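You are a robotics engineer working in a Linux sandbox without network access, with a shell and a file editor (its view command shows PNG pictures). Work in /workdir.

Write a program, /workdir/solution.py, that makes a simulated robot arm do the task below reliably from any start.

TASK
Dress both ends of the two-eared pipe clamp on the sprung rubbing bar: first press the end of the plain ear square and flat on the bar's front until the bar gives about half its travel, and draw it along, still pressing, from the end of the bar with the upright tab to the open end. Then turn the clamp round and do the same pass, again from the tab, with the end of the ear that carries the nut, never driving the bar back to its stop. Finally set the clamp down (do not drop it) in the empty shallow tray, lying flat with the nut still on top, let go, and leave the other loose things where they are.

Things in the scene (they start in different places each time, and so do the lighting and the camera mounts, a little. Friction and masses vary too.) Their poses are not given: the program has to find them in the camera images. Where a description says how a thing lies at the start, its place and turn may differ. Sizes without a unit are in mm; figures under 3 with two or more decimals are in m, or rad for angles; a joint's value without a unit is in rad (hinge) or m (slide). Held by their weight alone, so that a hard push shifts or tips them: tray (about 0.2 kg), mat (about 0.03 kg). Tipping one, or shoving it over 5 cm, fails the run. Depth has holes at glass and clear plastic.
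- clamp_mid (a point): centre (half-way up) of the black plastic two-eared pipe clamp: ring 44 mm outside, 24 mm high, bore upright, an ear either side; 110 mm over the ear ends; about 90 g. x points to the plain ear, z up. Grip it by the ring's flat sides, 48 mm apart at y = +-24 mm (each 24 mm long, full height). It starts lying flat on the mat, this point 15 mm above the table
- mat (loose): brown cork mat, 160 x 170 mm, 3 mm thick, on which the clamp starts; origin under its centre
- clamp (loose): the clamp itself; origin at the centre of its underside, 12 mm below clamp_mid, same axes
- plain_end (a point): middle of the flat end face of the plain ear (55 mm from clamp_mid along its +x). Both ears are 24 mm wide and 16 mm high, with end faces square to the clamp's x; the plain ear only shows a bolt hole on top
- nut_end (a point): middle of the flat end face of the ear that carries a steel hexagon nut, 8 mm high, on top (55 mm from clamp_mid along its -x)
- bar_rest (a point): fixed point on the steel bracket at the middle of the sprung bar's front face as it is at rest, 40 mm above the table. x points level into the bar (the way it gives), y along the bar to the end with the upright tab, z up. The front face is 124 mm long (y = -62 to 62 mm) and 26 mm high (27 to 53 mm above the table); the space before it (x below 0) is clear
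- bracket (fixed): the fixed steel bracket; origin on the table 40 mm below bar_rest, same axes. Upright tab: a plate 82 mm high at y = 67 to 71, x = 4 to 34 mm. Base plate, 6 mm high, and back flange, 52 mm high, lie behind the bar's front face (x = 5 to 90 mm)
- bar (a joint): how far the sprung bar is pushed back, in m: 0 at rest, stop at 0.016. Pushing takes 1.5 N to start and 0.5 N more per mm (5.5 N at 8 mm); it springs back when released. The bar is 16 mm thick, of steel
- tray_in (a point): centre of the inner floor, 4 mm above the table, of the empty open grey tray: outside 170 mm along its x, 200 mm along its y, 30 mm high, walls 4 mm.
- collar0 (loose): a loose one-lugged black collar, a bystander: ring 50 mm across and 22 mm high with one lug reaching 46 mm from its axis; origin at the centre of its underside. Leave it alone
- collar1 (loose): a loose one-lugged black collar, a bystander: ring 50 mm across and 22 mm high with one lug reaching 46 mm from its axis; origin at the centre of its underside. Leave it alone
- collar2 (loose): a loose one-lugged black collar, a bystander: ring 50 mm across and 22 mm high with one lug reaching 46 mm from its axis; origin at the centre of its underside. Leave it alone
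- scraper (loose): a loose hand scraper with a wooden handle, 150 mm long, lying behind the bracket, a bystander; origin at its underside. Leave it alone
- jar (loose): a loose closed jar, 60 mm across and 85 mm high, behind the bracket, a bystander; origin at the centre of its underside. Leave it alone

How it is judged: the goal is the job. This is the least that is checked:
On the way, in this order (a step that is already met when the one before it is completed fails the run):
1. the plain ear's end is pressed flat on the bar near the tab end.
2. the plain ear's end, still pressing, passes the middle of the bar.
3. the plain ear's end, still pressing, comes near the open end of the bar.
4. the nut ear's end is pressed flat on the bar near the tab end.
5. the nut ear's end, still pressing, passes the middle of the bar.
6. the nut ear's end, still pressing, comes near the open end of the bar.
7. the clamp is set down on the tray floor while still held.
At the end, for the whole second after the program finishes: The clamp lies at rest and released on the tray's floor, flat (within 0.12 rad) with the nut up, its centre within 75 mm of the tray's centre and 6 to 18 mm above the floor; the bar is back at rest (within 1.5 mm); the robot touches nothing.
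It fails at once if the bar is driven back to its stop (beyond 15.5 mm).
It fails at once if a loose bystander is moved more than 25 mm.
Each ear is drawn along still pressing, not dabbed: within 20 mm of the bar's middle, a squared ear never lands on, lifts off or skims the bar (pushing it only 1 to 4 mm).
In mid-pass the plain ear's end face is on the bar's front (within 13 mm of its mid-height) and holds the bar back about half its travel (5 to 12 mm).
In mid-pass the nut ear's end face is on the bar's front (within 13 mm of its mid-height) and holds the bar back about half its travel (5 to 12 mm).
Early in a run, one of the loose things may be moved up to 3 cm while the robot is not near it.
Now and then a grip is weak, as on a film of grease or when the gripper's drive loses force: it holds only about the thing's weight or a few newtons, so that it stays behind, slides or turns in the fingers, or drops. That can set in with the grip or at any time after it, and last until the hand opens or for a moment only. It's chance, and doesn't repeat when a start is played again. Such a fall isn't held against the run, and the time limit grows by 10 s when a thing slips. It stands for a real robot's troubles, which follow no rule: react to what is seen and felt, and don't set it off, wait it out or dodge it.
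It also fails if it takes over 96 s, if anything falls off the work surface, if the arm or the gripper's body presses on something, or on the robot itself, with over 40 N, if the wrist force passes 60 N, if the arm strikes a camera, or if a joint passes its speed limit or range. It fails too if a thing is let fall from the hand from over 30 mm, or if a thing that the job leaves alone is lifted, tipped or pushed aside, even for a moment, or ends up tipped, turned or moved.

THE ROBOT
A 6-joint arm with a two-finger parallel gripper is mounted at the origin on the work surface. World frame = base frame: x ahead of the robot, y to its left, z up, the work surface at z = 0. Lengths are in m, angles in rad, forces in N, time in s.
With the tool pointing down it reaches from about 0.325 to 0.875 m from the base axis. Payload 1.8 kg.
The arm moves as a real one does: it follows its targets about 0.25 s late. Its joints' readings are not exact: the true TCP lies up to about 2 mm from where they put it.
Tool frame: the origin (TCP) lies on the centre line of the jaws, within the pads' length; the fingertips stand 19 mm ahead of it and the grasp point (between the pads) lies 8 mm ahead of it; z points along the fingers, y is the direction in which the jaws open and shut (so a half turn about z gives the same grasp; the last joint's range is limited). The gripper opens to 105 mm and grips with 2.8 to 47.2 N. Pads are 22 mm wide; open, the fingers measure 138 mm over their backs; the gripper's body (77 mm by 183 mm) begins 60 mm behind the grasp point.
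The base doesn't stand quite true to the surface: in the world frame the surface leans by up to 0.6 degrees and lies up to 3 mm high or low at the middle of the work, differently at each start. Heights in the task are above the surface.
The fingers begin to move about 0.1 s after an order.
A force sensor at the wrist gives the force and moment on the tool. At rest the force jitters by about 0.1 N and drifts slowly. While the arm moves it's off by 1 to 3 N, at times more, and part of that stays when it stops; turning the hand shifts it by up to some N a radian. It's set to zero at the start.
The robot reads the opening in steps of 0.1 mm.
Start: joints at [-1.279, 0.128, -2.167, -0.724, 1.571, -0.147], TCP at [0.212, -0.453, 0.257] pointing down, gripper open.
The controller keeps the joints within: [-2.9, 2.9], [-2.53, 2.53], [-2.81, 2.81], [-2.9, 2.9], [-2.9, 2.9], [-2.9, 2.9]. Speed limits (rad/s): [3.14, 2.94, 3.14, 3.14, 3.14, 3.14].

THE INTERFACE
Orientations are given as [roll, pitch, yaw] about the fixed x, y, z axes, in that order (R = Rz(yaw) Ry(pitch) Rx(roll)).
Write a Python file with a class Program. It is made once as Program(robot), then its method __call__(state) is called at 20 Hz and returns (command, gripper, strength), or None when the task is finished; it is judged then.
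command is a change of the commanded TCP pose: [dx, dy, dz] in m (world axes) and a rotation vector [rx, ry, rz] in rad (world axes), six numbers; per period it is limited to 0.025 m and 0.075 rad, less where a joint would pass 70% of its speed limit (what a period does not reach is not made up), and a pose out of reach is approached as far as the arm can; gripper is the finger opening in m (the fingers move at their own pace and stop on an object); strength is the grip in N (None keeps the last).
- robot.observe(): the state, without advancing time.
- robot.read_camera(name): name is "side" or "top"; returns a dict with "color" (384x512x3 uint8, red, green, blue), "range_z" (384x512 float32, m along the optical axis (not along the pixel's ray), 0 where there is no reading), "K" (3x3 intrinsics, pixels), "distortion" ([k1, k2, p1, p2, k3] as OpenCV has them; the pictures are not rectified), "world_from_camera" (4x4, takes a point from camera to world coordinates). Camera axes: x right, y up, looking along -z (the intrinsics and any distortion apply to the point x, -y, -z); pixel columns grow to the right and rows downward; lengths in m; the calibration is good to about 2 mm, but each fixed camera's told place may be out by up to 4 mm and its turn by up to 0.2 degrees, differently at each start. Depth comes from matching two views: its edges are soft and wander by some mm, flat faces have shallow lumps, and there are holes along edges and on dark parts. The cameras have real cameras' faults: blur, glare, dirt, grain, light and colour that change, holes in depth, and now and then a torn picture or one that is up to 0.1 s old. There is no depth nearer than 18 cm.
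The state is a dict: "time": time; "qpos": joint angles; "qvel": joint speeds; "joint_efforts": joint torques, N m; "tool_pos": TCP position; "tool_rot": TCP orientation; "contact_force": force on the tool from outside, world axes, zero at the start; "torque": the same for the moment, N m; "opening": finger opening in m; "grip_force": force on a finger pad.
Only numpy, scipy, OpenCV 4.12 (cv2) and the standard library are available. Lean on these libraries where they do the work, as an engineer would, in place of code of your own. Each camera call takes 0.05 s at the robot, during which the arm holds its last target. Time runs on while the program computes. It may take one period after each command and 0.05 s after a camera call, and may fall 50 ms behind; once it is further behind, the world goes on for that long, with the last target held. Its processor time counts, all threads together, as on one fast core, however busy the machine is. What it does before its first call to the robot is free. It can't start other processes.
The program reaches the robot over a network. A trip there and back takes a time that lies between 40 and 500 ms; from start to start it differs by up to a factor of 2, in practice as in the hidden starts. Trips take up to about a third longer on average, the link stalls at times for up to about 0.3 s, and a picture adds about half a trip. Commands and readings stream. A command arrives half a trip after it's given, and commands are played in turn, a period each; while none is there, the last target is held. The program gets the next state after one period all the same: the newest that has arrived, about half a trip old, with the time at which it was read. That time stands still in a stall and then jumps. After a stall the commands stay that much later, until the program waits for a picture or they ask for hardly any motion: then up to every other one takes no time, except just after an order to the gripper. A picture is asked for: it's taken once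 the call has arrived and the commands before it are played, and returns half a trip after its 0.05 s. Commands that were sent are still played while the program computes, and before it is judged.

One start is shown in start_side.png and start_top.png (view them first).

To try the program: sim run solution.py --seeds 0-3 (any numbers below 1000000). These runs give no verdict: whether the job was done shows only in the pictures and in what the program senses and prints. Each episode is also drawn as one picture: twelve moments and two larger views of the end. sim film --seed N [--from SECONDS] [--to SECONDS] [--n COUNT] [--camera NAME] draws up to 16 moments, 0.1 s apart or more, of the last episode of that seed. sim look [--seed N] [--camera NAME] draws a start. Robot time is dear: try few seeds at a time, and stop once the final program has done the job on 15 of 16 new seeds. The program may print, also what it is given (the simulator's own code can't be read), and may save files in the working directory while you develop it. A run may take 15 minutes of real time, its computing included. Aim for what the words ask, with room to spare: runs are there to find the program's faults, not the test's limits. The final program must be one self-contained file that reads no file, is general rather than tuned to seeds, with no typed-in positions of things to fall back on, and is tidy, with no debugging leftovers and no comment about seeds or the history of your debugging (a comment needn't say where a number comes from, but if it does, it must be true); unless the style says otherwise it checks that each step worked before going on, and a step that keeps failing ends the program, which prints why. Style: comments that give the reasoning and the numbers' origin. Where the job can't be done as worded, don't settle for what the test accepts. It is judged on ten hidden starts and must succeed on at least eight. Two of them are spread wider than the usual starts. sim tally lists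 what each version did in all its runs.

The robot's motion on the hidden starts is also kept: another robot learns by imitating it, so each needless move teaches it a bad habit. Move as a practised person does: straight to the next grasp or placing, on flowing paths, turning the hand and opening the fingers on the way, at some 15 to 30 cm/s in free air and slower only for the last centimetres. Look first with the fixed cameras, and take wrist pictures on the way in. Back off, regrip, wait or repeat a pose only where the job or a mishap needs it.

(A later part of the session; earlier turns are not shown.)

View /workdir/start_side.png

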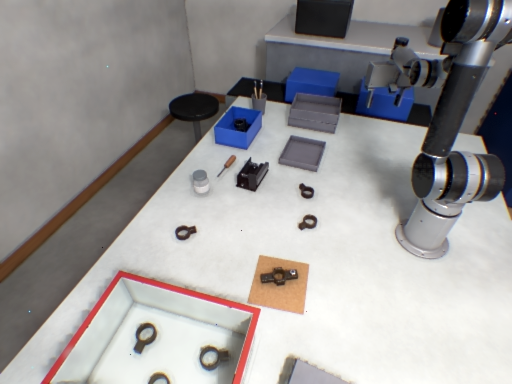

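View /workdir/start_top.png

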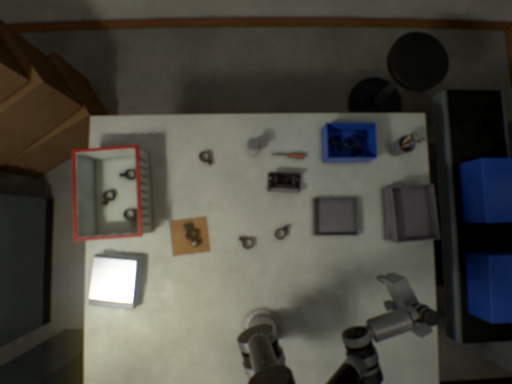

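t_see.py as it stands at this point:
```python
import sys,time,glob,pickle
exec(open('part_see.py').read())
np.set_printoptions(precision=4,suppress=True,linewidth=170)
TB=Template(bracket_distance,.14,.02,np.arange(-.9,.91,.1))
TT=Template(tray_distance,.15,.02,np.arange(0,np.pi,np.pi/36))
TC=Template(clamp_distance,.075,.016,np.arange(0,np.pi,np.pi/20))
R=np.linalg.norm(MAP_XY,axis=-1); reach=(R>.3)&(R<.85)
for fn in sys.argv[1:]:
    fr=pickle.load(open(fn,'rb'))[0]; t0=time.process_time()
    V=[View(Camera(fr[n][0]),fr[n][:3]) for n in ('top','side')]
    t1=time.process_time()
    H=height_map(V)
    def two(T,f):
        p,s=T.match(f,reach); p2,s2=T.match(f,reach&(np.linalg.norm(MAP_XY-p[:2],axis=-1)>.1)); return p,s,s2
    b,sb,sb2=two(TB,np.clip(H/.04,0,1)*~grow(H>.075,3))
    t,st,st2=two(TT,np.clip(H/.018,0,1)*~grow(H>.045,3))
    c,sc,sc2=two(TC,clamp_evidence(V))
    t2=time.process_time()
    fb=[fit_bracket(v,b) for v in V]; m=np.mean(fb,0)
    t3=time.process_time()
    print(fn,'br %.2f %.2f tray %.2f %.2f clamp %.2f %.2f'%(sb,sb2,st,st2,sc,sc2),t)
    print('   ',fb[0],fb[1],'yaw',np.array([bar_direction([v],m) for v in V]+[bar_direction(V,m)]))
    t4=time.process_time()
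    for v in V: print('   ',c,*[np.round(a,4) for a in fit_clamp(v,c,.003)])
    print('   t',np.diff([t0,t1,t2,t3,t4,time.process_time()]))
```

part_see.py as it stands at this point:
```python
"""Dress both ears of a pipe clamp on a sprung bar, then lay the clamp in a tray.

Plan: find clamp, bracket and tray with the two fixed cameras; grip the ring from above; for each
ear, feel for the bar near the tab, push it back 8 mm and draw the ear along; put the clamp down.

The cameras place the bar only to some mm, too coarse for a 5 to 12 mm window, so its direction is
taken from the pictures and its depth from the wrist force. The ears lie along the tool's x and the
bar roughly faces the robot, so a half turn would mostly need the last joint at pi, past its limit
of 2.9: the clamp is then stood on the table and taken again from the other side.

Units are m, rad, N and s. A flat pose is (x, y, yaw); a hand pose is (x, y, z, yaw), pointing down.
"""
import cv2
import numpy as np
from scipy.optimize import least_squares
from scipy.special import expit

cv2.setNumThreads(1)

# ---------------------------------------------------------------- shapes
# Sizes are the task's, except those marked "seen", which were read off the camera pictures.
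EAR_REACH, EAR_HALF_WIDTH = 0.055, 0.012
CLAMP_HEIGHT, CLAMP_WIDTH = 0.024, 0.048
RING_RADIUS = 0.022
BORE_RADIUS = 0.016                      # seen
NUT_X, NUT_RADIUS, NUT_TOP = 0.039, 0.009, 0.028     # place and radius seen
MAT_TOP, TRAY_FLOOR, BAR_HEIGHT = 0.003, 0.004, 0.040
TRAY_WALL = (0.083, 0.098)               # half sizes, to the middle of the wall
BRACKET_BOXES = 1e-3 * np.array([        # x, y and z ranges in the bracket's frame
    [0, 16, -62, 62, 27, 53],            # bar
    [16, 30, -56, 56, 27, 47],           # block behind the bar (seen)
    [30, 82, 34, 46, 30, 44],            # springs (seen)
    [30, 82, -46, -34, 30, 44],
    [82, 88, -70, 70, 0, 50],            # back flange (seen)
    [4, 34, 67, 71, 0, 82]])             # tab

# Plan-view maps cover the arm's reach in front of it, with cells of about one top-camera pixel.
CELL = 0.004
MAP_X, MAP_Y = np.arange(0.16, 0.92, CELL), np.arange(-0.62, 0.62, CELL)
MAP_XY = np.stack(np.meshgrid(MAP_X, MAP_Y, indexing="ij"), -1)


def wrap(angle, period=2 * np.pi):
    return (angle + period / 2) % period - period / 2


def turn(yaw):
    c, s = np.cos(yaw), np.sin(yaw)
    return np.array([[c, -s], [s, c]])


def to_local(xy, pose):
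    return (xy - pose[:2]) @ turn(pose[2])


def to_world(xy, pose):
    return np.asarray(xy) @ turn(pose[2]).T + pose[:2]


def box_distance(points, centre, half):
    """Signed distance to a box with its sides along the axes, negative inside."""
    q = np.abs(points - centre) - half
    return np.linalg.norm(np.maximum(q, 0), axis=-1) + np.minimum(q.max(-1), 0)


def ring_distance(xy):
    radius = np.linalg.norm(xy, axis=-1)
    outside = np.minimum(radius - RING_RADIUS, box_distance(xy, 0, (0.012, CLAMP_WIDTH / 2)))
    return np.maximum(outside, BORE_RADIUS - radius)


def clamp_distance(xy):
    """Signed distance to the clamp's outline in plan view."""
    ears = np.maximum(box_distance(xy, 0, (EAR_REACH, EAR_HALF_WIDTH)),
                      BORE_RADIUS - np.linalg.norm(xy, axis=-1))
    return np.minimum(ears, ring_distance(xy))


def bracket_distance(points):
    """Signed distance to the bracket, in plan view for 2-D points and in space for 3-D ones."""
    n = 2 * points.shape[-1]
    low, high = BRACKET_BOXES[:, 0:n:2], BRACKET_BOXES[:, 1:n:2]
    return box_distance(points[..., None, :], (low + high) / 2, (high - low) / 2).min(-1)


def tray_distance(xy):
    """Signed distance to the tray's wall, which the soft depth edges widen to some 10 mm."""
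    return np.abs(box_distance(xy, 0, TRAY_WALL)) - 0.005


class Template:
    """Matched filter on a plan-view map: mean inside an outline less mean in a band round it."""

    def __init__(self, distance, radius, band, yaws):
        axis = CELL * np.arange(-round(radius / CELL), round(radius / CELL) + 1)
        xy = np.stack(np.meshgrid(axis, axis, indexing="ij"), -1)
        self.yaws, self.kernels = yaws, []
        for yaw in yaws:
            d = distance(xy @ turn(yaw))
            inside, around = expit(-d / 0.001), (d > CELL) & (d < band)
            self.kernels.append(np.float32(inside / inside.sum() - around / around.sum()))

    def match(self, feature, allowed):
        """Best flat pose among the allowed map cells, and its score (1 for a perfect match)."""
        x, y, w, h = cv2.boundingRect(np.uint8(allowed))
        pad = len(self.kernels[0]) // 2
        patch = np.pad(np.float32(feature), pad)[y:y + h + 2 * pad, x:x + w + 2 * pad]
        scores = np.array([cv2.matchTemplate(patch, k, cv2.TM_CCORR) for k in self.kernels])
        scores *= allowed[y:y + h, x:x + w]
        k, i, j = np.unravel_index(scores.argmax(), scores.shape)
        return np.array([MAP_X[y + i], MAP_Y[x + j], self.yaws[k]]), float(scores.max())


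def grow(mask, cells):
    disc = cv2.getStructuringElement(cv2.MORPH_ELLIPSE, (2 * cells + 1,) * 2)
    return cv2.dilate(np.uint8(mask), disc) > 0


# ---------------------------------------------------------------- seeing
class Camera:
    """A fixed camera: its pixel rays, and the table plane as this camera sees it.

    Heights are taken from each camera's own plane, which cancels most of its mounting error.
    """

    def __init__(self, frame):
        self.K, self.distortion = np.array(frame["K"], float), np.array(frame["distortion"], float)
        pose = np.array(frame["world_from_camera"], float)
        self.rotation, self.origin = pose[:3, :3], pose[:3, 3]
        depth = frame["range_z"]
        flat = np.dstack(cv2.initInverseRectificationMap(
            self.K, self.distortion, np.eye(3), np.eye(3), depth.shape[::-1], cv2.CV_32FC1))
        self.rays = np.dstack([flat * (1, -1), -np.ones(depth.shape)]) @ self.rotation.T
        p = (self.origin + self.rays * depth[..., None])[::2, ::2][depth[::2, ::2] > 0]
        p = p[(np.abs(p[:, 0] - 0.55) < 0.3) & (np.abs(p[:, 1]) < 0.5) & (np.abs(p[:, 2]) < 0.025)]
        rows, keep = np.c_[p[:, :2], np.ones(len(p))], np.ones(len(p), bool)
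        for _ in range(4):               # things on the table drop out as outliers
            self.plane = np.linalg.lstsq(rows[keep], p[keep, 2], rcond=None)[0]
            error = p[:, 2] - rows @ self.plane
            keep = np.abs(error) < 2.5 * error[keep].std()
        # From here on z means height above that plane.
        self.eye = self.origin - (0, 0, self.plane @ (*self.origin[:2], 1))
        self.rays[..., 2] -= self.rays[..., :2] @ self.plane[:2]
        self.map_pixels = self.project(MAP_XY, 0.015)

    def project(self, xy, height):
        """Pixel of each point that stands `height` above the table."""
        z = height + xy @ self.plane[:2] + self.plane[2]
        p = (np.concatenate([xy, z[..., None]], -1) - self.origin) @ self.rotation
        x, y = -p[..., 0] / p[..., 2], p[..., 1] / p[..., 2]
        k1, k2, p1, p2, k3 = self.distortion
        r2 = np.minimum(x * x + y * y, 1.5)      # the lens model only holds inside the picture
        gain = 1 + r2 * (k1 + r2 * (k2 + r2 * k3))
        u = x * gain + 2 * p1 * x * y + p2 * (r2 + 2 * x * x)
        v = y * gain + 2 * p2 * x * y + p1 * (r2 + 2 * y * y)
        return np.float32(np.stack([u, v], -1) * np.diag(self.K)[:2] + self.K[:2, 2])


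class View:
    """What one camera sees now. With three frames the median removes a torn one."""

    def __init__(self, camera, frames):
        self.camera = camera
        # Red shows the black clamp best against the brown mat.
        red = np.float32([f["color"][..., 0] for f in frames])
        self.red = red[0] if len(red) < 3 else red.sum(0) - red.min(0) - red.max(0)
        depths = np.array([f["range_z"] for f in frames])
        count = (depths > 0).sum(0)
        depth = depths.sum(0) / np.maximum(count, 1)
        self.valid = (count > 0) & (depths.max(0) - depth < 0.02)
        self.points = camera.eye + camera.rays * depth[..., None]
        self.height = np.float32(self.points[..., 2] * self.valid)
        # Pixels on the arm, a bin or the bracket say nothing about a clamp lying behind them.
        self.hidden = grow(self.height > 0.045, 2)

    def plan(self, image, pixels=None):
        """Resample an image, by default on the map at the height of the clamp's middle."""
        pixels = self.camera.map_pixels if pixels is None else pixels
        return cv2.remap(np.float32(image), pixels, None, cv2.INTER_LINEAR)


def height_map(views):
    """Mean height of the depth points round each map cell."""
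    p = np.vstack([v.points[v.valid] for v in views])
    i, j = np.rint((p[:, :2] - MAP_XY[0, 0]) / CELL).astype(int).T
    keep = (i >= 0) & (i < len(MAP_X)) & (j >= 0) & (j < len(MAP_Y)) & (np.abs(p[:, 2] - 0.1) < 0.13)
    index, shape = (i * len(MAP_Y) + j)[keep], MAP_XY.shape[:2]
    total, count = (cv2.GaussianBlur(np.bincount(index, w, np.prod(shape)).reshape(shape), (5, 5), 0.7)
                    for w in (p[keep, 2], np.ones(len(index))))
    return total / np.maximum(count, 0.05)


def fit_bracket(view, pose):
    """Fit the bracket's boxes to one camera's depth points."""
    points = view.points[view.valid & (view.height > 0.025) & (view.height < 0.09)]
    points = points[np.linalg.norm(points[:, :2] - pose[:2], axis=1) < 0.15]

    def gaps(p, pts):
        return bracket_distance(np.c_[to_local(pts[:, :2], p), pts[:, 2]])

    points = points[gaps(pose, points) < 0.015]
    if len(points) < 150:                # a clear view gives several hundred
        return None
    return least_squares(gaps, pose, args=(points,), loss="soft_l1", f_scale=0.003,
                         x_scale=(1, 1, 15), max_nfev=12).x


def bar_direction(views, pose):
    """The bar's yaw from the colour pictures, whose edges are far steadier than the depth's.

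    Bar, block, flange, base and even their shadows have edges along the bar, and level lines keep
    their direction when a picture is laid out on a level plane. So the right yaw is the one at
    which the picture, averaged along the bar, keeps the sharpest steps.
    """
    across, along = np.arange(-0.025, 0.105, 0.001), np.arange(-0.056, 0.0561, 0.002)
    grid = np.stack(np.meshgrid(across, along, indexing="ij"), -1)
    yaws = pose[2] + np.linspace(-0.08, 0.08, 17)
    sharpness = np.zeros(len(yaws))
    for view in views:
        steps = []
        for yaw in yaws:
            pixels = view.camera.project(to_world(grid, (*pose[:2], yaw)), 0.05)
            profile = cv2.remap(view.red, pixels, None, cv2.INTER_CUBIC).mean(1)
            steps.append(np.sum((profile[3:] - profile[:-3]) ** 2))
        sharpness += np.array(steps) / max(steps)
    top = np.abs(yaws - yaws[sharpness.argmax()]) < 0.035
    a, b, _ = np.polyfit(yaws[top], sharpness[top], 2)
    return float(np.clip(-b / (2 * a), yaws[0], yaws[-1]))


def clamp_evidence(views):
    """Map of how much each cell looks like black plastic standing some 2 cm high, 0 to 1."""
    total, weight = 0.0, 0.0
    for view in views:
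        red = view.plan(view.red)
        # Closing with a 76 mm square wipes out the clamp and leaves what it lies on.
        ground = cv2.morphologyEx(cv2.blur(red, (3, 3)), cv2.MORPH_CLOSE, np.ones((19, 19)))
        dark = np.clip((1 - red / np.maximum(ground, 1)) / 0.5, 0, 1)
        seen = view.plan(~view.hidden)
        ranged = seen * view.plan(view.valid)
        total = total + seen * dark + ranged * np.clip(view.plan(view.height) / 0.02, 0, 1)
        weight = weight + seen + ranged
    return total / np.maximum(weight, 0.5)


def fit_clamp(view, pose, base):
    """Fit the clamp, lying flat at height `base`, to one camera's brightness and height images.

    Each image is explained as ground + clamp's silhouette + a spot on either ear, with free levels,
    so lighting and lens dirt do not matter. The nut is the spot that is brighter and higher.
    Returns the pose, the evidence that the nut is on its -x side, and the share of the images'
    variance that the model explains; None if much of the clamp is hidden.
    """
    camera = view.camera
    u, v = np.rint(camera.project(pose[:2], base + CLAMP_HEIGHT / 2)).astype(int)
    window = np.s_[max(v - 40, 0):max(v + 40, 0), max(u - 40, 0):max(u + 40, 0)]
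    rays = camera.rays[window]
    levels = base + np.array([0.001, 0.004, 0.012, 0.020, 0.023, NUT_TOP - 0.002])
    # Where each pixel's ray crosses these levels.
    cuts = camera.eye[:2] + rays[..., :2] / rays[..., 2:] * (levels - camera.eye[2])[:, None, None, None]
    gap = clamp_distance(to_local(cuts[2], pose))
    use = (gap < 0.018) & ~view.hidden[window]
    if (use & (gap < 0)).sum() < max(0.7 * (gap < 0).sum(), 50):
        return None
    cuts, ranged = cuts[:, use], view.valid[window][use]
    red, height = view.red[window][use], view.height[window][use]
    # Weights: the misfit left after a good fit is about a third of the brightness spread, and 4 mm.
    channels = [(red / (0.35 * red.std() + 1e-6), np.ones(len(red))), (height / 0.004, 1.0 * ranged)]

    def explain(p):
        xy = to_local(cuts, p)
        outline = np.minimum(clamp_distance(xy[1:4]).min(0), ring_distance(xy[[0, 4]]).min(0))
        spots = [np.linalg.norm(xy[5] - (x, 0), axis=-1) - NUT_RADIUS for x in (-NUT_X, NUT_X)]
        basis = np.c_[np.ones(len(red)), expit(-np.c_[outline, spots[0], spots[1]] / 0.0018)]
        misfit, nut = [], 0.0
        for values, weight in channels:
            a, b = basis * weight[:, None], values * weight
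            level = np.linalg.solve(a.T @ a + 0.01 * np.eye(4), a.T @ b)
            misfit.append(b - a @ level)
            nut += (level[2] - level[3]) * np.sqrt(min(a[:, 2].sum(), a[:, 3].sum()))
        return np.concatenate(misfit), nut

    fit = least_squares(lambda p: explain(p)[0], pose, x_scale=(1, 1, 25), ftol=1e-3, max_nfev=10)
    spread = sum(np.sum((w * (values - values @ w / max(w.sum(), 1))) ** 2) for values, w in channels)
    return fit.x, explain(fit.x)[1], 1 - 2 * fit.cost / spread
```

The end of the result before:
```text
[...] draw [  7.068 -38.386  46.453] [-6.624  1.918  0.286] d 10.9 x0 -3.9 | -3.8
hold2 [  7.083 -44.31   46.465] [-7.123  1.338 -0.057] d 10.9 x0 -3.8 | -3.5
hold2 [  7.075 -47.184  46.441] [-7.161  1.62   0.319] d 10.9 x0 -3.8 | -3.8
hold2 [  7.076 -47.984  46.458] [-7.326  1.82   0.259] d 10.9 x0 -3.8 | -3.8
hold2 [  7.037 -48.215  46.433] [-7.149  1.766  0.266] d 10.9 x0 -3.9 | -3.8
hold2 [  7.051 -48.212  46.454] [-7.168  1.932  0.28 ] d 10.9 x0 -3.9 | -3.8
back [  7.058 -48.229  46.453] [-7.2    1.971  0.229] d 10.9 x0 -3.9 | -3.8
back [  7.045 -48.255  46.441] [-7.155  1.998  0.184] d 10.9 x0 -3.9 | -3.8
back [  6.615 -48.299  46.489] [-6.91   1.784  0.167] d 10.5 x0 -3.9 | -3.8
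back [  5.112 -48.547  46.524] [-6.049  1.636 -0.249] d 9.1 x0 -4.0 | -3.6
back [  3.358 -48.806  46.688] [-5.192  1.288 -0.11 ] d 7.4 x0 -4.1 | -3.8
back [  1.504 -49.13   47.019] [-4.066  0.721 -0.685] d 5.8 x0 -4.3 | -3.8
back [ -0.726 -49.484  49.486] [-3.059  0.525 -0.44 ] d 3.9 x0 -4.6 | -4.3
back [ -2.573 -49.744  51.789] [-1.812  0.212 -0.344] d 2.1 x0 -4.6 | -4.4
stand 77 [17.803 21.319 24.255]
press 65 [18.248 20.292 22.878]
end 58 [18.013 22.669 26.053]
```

```bash
cd /workdir; python3 - <<'E'
s=open('part_see.py').read()
s=s[:s.index('def fit_clamp(')]
s=s.replace('''        self.map_pixels = self.project(MAP_XY, 0.015)

''','''        self.map_pixels = self.project(MAP_XY, 0.015)

    def shift(self, xy):
        """Correct the camera's told place sideways."""
        self.origin = self.origin + (*xy, 0)
        self.eye = self.eye + (*xy, 0)
        self.map_pixels = self.project(MAP_XY, 0.015)

''')
s=s.replace('''    def plan(self, image, pixels=None):
        """Resample an image, by default on the map at the height of the clamp's middle."""
        pixels = self.camera.map_pixels if pixels is None else pixels
        return cv2.remap(np.float32(image), pixels, None, cv2.INTER_LINEAR)
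''','''    def plan(self, image):
        """Lay an image out on the map, at the height of the clamp's middle."""
        return cv2.remap(np.float32(image), self.camera.map_pixels, None, cv2.INTER_LINEAR)
''')
s=s.replace('''        # Red shows the black clamp best against the brown mat.
        red = np.float32([f["color"][..., 0] for f in frames])
        self.red = red[0] if len(red) < 3 else red.sum(0) - red.min(0) - red.max(0)
''','''        # Red shows the black clamp best against the brown mat; blue tells mat from table.
        colours = np.float32([f["color"][..., ::2] for f in frames])
        median = colours[0] if len(frames) < 3 else colours.sum(0) - colours.min(0) - colours.max(0)
        self.red, self.blue = cv2.split(median)
''')
s=s.replace('''    points = view.points[view.valid & (view.height > 0.025) & (view.height < 0.09)]
''','''    # Soft depth edges trail away from the camera and would drag the fit along: leave them out.
    edge = cv2.morphologyEx(view.height, cv2.MORPH_GRADIENT, np.ones((3, 3))) > EDGE
    points = view.points[view.valid & ~edge & (view.height > 0.025) & (view.height < 0.09)]
''').replace("len(points) < 150:                # a clear view gives several hundred","len(points) < 80:                 # a clear view gives some hundreds")
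s+='''class ClampPatch:
    """One camera's brightness and height pixels round a clamp that lies flat at height `base`.

    Each image is explained as ground + silhouette + a spot on either ear, with free levels, so
    lighting and lens dirt do not matter. The nut is the spot that is brighter and higher.
    """

    def __init__(self, view, pose, base):
        camera = view.camera
        u, v = np.rint(camera.project(pose[:2], base + CLAMP_HEIGHT / 2)).astype(int)
        window = np.s_[max(v - 40, 0):max(v + 40, 0), max(u - 40, 0):max(u + 40, 0)]
        rays = camera.rays[window]
        # Where each ray crosses the ring's foot, the ears' foot, middle and top, the ring's top
        # and the nut.
        levels = base + np.array([0.001, 0.004, 0.012, 0.020, 0.023, NUT_TOP - 0.002])
        run = (levels - camera.eye[2])[:, None, None, None] / rays[..., 2:]
        cuts = camera.eye[:2] + rays[..., :2] * run
        gap = clamp_distance(to_local(cuts[2], pose))
        use = (gap < 0.018) & ~view.hidden[window]
        self.seen = (use & (gap < 0)).sum() / max((gap < 0).sum(), 50)
        self.cuts = cuts[:, use]
        red, height = view.red[window][use], view.height[window][use]
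        # A good fit leaves about a third of the brightness spread, and 4 mm of height.
        scale = 0.35 * red.std() + 1e-6 if use.any() else 1.0
        self.channels = [(red / scale, np.ones(len(red))),
                         (height / 0.004, 1.0 * view.valid[window][use])]
        self.spread = sum(np.sum((w * (values - values @ w / max(w.sum(), 1))) ** 2)
                          for values, w in self.channels)

    def explain(self, pose):
        """The misfit of each pixel, and the evidence (in sigmas) that the nut is on the -x ear."""
        xy = to_local(self.cuts, pose)
        outline = np.minimum(clamp_distance(xy[1:4]).min(0), ring_distance(xy[[0, 4]]).min(0))
        spots = [np.linalg.norm(xy[5] - (x, 0), axis=-1) - NUT_RADIUS for x in (-NUT_X, NUT_X)]
        blurred = expit(-np.c_[outline, spots[0], spots[1]] / 0.0018)    # about half a pixel
        basis = np.c_[np.ones(len(outline)), blurred]
        misfit, nut = [], 0.0
        for values, weight in self.channels:
            a, b = basis * weight[:, None], values * weight
            level = np.linalg.solve(a.T @ a + 0.01 * np.eye(4), a.T @ b)
            misfit.append(b - a @ level)
            nut += (level[2] - level[3]) * np.sqrt(min(a[:, 2].sum(), a[:, 3].sum()))
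        return np.concatenate(misfit), nut


Sighting = namedtuple("Sighting", "pose nut quality seen")


def fit_clamp(views, pose, base):
    """Refine the clamp's pose on the views that show enough of it; None if none does.

    The pose's x points to the plain ear; quality is the share of the images' variance explained.
    """
    patches = [p for p in (ClampPatch(view, pose, base) for view in views) if p.seen > 0.4]
    if not patches:
        return None
    fit = least_squares(lambda q: np.concatenate([p.explain(q)[0] for p in patches]), pose,
                        x_scale=(1, 1, 25), ftol=1e-3, max_nfev=10)
    nut = sum(p.explain(fit.x)[1] for p in patches)
    return Sighting(fit.x + (0, 0, np.pi * (nut < 0)), abs(nut),
                    1 - 2 * fit.cost / sum(p.spread for p in patches), max(p.seen for p in patches))


def find_mat(views, heights):
    """Map mask of the mat: the biggest patch at table level that is browner than the table."""
    level = np.abs(heights) < 0.03
    brown = []
    for view in views:
        tint = np.log((view.plan(view.red) + 10) / (view.plan(view.blue) + 10))
        bare = view.plan(view.valid & (np.abs(view.height) < 0.012)) > 0.5
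        brown.append(np.where(bare, tint - np.median(tint[bare]), 0))
    brown = cv2.blur(np.maximum(*brown) * level, (3, 3))
    i, j = np.unravel_index(cv2.blur(brown, (35, 35)).argmax(), brown.shape)
    near = np.linalg.norm(MAP_XY - MAP_XY[i, j], axis=-1) < 0.135       # half diagonal 117 mm
    patch = near & (brown > 0.5 * np.percentile(brown[near], 85))
    patch = cv2.morphologyEx(np.uint8(patch), cv2.MORPH_OPEN, np.ones((3, 3)))
    mask = np.zeros(brown.shape, np.uint8)
    if patch.any():
        cv2.fillConvexPoly(mask, cv2.convexHull(cv2.findNonZero(patch)), 1)
    return mask > 0


def within(xy, radius):
    return np.linalg.norm(MAP_XY - xy[:2], axis=-1) < radius


def distance_from(mask):
    return CELL * cv2.distanceTransform(np.uint8(~mask), cv2.DIST_L2, 5)


class Scene:
    """Where things are, as far as the cameras have told."""

    NAMES = ("side", "top")

    def __init__(self, robot):
        self.robot, self.cameras = robot, {}
        # The bar can only be worked from the robot's side, so its x points away from the base.
        self.bracket_shape = Template(bracket_distance, 0.14, 0.02, np.arange(-1.2, 1.21, 0.1))
        self.tray_shape = Template(tray_distance, 0.15, 0.02, np.arange(0, np.pi, np.pi / 36))
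        self.clamp_shape = Template(clamp_distance, 0.075, 0.016, np.arange(0, np.pi, np.pi / 20))
        self.workspace = within(np.zeros(2), 0.86) & ~within(np.zeros(2), 0.29)

    def look(self, name, count=1):
        frames = [self.robot.read_camera(name) for _ in range(count)]
        if name not in self.cameras:
            self.cameras[name] = Camera(frames[0])
        return View(self.cameras[name], frames)

    def survey(self):
        """The first look, with the arm still out of the way."""
        views = [self.look(name, 3) for name in self.NAMES]
        # The side camera is nearer, and its depth has about half the top one's noise.
        self.plane = 0.65 * views[0].camera.plane + 0.35 * views[1].camera.plane
        heights = height_map(views)

        # True matches score 0.45 to 0.7; the best false ones 0.4 (bracket) and 0.2 (tray).
        pose, score = self.bracket_shape.match(
            np.clip(heights / 0.04, 0, 1) * ~grow(heights > 0.075, 3), self.workspace)
        fits = [fit for fit in (fit_bracket(view, pose) for view in views) if fit is not None]
        if score < 0.42 or not fits:
            raise Mishap("cannot find the bracket")
        self.bar = np.mean(fits, 0)
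        self.bar[2] = bar_direction(views, self.bar)
        if not self.find_tray(heights, self.workspace):
            raise Mishap("cannot find the tray")

        self.mat = find_mat(views, heights)
        self.bracket_gap = bracket_distance(to_local(MAP_XY, self.bar))
        self.clutter = (heights > 0.009) & ~self.mat
        self.tall_gap = distance_from((heights > 0.065) | within(to_world(TAB, self.bar), 0.008))
        sighting = self.find_clamp(views, self.mat)
        if not self.trusted(sighting) or sighting.nut < NUT_SURE:
            raise Mishap("cannot make out the clamp and its nut")
        # Each camera is out by some mm. Take their mean and move both onto it, so that a later
        # look with either one alone gives the same answer.
        alone = [fit_clamp([view], sighting.pose, MAT_TOP) for view in views]
        if all(self.trusted(s) and s.seen > 0.8 for s in alone):
            sighting.pose[:2] = np.mean([s.pose[:2] for s in alone], 0)
            for view, s in zip(views, alone):
                view.camera.shift(sighting.pose[:2] - s.pose[:2])
        self.clamp = sighting.pose

    def find_tray(self, heights, allowed):
        # Leaving out all that is high rules out the bins and the stack of spare trays.
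        pose, score = self.tray_shape.match(
            np.clip(heights / 0.018, 0, 1) * ~grow(heights > 0.045, 3), allowed)
        if score > 0.28:
            self.tray = pose
        return score > 0.28

    @staticmethod
    def trusted(sighting):
        return sighting is not None and sighting.quality > 0.55

    def find_clamp(self, views, allowed, tries=3):
        """Fit the best few matches among the allowed map cells until one is plainly the clamp."""
        evidence = clamp_evidence(views) * ~self.clutter
        allowed, best = allowed & self.workspace, None
        for _ in range(tries):
            if not allowed.any() or (best is not None and best.quality > 0.68):
                break
            pose, _ = self.clamp_shape.match(evidence, allowed)
            sighting = fit_clamp(views, pose, self.floor(pose))
            if sighting is not None and (best is None or sighting.quality > best.quality):
                best = sighting
            allowed = allowed & ~within(pose, 0.03)
        return best

    def ear_height(self, view, pose):
        """Height of the top of a held clamp's ear along `pose`'s x; None if it does not show."""
        points = view.points[view.valid & (view.height > 0.012) & (view.height < 0.075)]
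        x, y = to_local(points[:, :2], pose).T
        on_ear = (x > 0.026) & (x < 0.06) & (np.abs(y) < 0.018)
        # The camera sees the ear's flank too, so its top is in the upper part of the points.
        return np.percentile(points[on_ear, 2], 70) if on_ear.sum() > 20 else None

    def table(self, xy):
        return self.plane @ (xy[0], xy[1], 1)

    def floor(self, xy):
        """Height above the table of what a thing at xy lies on."""
        if box_distance(to_local(xy[:2], self.tray), 0, TRAY_WALL) < 0:
            return TRAY_FLOOR
        return MAT_TOP if self.mat[within(xy, CELL)].any() else 0.0

    def clear_spot(self, near):
        """A place on the bare table, near `near`, to stand the clamp and turn the hand over it."""
        tray = box_distance(to_local(MAP_XY, self.tray), 0, TRAY_WALL) < 0.005
        room = distance_from((self.clutter & (self.bracket_gap > 0.03)) | self.mat | tray)
        # Clamp and open fingers sweep 57 mm. A loose thing may have been moved by 30 mm since
        # the survey, so that much more room is worth a detour.
        cost = np.linalg.norm(MAP_XY - near[:2], axis=-1) + 4 * np.maximum(0.09 - room, 0)
        allowed = (room > 0.062) & (self.bracket_gap > 0.078) & (self.tall_gap > BODY_RADIUS)
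        return self.cheapest(cost, allowed, "no clear place to stand the clamp")

    def tray_spot(self):
        """The tray's centre, or up to 16 mm off it if the hand needs room beside a tall bin."""
        cost = np.linalg.norm(MAP_XY - self.tray[:2], axis=-1)
        cost += 3 * np.maximum(BODY_RADIUS - self.tall_gap, 0)
        return self.cheapest(cost, within(self.tray, 0.016), "the tray is out of reach")

    @staticmethod
    def cheapest(cost, allowed, complaint):
        allowed = allowed & ~within(np.zeros(2), MIN_RADIUS)
        if not allowed.any():
            raise Mishap(complaint)
        return MAP_XY[allowed][cost[allowed].argmin()]
'''
s=s.replace('import cv2\n','from collections import deque, namedtuple\n\nimport cv2\n')
s=s.replace('''
# Plan-view maps''','''TAB = (0.019, 0.069)                     # its middle
NUT_SURE = 4                             # sigmas; a clear view of the nut gives 10 or more
MIN_RADIUS = 0.33                        # the arm's inner reach, 0.325, and a little
BODY_RADIUS = 0.11                       # the gripper's body sweeps 99 mm
EDGE=0.02

# Plan-view maps''')
s=s.replace('''def wrap(''','''class Mishap(Exception):
    """A step did not work; the message says how."""


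def wrap(''',1)
open('part_see.py','w').write(s)
E
cat > t_see.py <<'E'
import sys,time,glob,pickle
exec(open('part_see.py').read())
np.set_printoptions(precision=4,suppress=True,linewidth=170)
class R:
    def read_camera(s,n): s.i+=1; return s.fr[n][s.i%len(s.fr[n])]
r=R(); r.i=0; ims=[]
for fn in sys.argv[1:]:
    d=pickle.load(open(fn,'rb')); r.fr=d[0]; S=Scene(r); t0=time.process_time(); S.survey()
    print(fn,S.bar,S.tray,S.clamp,'t %.2f'%(time.process_time()-t0),to_local(S.clear_spot(to_world((-.08,0),S.bar)),S.bar))
    V=[View(Camera(r.fr[n][0]),r.fr[n][:3]) for n in S.NAMES]
    for EDGE in (1,.03,.022,.016):
        f=[fit_bracket(v,S.bar) for v in V]; print('  ',EDGE,[None if a is None else np.round(to_local(a[:2],S.bar)*1e3,1) for a in f],end='')
    EDGE=.02; print()
    V=[S.look(n) for n in S.NAMES]; S.clutter0=S.clutter; S.clutter=S.clutter&False
    ev=clamp_evidence(V); al=S.workspace.copy(); out=[]
    for k in range(5):
        p,sc=S.clamp_shape.match(ev,al); al&=~within(p,.06); f=fit_clamp(V,p,0); out.append('(%.2f,%.2f) %.2f q%s'%(*p[:2],sc,f and '%.2f'%f.quality))
    print('  ',out)
    im=np.dstack([S.mat*255,S.clutter0*255,ev*255]).astype(np.uint8)[::-1,::-1]; ims.append(cv2.resize(im,None,fx=2,fy=2))
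    if len(d)==4:
        for n,p,st in d[2]:
            if n in('hover','up'):
                V=[View(S.cameras[c],[p[c]]) for c in S.NAMES]; near=S.clamp if n=='hover' else st['tool_pos']
                for vv in (V[:1],V[1:],V): print('    ',n,S.find_clamp(vv,within(near,.045),1))
ims+= [ims[0]*0]*(-len(ims)%3)
cv2.imwrite('a.png',np.vstack([np.hstack(ims[i:i+3]) for i in range(0,len(ims),3)]))
E
OMP_NUM_THREADS=1 OPENBLAS_NUM_THREADS=1 python3 t_see.py data/s?.pkl data/e_*
```

View /workdir/a.png

```text
data/s0.pkl [ 0.6297 -0.0696 -0.1762] [0.516  0.276  2.8798] [ 0.4554 -0.3428  5.7855] t 1.38 [-0.0788 -0.0002]
   1 [array([-1. , -1.7]), array([4.5, 2.3])]   0.03 [array([-2.2,  0.5]), array([ 1. , -1.5])]   0.022 [array([-2.5,  1.6]), array([ 0.1, -2.2])]   0.016 [array([-1.7,  1.5]), array([ 0.1, -2.7])]
   ['(0.46,-0.34) 0.51 q0.67', '(0.36,0.06) 0.44 q0.59', '(0.36,-0.06) 0.43 q0.51', '(0.51,0.59) 0.43 q0.48', '(0.70,-0.02) 0.41 q0.41']
data/s1.pkl [0.6813 0.0733 0.1842] [0.352 0.296 0.   ] [ 0.4512 -0.4077  1.9727] t 1.26 [-0.0784  0.0011]
   1 [array([ 1.8, -1.6]), array([0.9, 6.8])]   0.03 [array([ 0.6, -0.5]), array([-0. ,  5.5])]   0.022 [array([ 0.3, -0.3]), array([-3.4,  0.7])]   0.016 [array([ 0.3, -0.1]), array([-4.9,  4.5])]
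   ['(0.45,-0.41) 0.58 q0.74', '(0.36,-0.10) 0.41 q0.44', '(0.34,0.08) 0.40 q0.56', '(0.72,0.14) 0.39 q0.61', '(0.78,0.25) 0.38 q0.48']
data/s2.pkl [ 0.6313  0.0733 -0.159 ] [0.524  0.288  2.9671] [ 0.5513 -0.2454  3.8471] t 0.89 [-0.08  -0.002]
   1 [array([ 0.3, -5.6]), array([-1.3, -3. ])]   0.03 [array([-0.7, -3.9]), array([-1.5, -2. ])]   0.022 [array([-0.8, -3.7]), array([-0.1,  0.2])]   0.016 [array([-0.1, -0.4]), array([-6.2,  1. ])]
   ['(0.55,-0.25) 0.53 q0.70', '(0.52,0.59) 0.47 q0.54', '(0.43,-0.06) 0.44 q0.50', '(0.80,0.24) 0.41 q0.48', '(0.39,0.09) 0.41 q0.55']
data/s3.pkl [0.6509 0.0272 0.0367] [0.376 0.32  0.   ] [ 0.3925 -0.272   0.4708] t 1.10 [-0.0789 -0.0003]
   1 [array([-1.2, -2.9]), array([-1.7, -1.1])]   0.03 [array([-2.2, -2. ]), array([-1.4, -2.7])]   0.022 [array([-1.7, -1.7]), array([-0.9, -2.9])]   0.016 [array([-1.4, -1.1]), array([-0.5, -3.8])]
   ['(0.39,-0.28) 0.52 q0.68', '(0.70,0.08) 0.49 q0.55', '(0.51,0.59) 0.45 q0.54', '(0.40,-0.08) 0.43 q0.49', '(0.79,0.22) 0.38 q0.47']
data/s4.pkl [ 0.5879  0.1006 -0.1656] [0.532 0.352 0.   ] [ 0.5116 -0.1744  1.9419] t 0.97 [-0.0807 -0.0019]
   1 [array([0. , 0.2]), array([-2.2,  4.9])]   0.03 [array([-1.1,  1.6]), array([-3.9, -2.5])]   0.022 [array([-1.2,  1.8]), array([ 1., -2.])]   0.016 [array([-1.2,  2.3]), array([ -1.3, -10.2])]
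   ['(0.51,-0.18) 0.58 q0.69', '(0.51,0.59) 0.45 q0.37', '(0.65,0.16) 0.41 q0.46', '(0.38,-0.08) 0.41 q0.45', '(0.65,0.08) 0.40 q0.27']
data/s5.pkl [ 0.5917 -0.0483 -0.0788] [ 0.372  -0.312   2.9671] [0.3163 0.3109 5.3531] t 0.86 [-0.0798 -0.002 ]
   1 [array([ 0.2, -6.7]), array([-1.3, -3.4])]   0.03 [array([-1.7, -2.7]), array([-1.6,  2.3])]   0.022 [array([-1.8, -2.3]), array([-1.8,  1.6])]   0.016 [array([-1.6, -2.2]), array([-2.7,  2.6])]
   ['(0.32,0.31) 0.65 q0.80', '(0.38,-0.03) 0.47 q0.51', '(0.36,0.10) 0.46 q0.58', '(0.52,0.59) 0.43 q0.50', '(0.65,-0.01) 0.40 q0.42']
data/e_46041.pkl [ 0.5886  0.1078 -0.1648] [0.532 0.352 0.   ] [ 0.5119 -0.1746  1.9416] t 1.09 [-0.0815 -0.0012]
   1 [array([ 0.9, -6.9]), array([-1.7, -0.4])]   0.03 [array([-0.1, -2.5]), array([-4.3,  0.8])]   0.022 [array([-0.1, -2.4]), array([-0. ,  2.2])]   0.016 [array([-0. , -1.9]), array([0.4, 1.9])]
   ['(0.51,-0.18) 0.57 q0.71', '(0.51,0.59) 0.43 q0.36', '(0.76,0.24) 0.40 q0.51', '(0.65,0.16) 0.40 q0.47', '(0.64,0.06) 0.40 q0.31']
     hover Sighting(pose=array([ 0.513 , -0.1739,  1.9692]), nut=np.float64(11.809866444560534), quality=np.float64(0.6724783085687787), seen=np.float64(1.0))
     hover Sighting(pose=array([ 0.5128, -0.1756,  5.095 ]), nut=np.float64(0.001195724358718235), quality=np.float64(0.46217190718845713), seen=np.float64(0.6))
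     hover Sighting(pose=array([ 0.5132, -0.1747,  1.9688]), nut=np.float64(11.766810441088293), quality=np.float64(0.6092645275703142), seen=np.float64(1.0))
     up Sighting(pose=array([0.4919, 0.0735, 1.4026]), nut=np.float64(22.061819615923945), quality=np.float64(0.7172502730225451), seen=np.float64(1.0))
     up Sighting(pose=array([0.5169, 0.1122, 5.6015]), nut=np.float64(0.14525889905464423), quality=np.float64(0.39168178201870163), seen=np.float64(0.42857142857142855))
     up Sighting(pose=array([0.4919, 0.0735, 1.4026]), nut=np.float64(22.061819615923945), quality=np.float64(0.7172502730225451), seen=np.float64(1.0))
data/e_46349.pkl [0.6505 0.0294 0.036 ] [0.376 0.32  0.   ] [ 0.3926 -0.2717  0.462 ] t 1.05 [-0.0785  0.0014]
   1 [array([-0.7, -5.2]), array([-1. , -3.7])]   0.03 [array([-1.4, -3.3]), array([-1.1, -1.9])]   0.022 [array([-1.5, -1.9]), array([-0.1, -0.8])]   0.016 [array([-1.2, -1. ]), array([0.1, 0.5])]
   ['(0.39,-0.27) 0.54 q0.68', '(0.51,0.59) 0.45 q0.53', '(0.70,0.08) 0.43 q0.57', '(0.40,-0.08) 0.42 q0.50', '(0.76,-0.19) 0.39 q0.34']
     hover Sighting(pose=array([ 0.392, -0.272,  0.438]), nut=np.float64(9.218451037629885), quality=np.float64(0.7526165951973997), seen=np.float64(1.0))
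     hover Sighting(pose=array([ 0.3929, -0.2717,  3.6237]), nut=np.float64(0.022400879776126495), quality=np.float64(0.6277028154685833), seen=np.float64(0.671875))
     hover Sighting(pose=array([ 0.3923, -0.2716,  0.4641]), nut=np.float64(11.214628519997046), quality=np.float64(0.6622335571675881), seen=np.float64(1.0))
     up Sighting(pose=array([ 0.5623, -0.0298,  1.6088]), nut=np.float64(5.096185058488346), quality=np.float64(0.7856121692830951), seen=np.float64(1.0))
     up None
     up Sighting(pose=array([ 0.5623, -0.0298,  1.6088]), nut=np.float64(5.096185058488346), quality=np.float64(0.7856121692830951), seen=np.float64(1.0))
```

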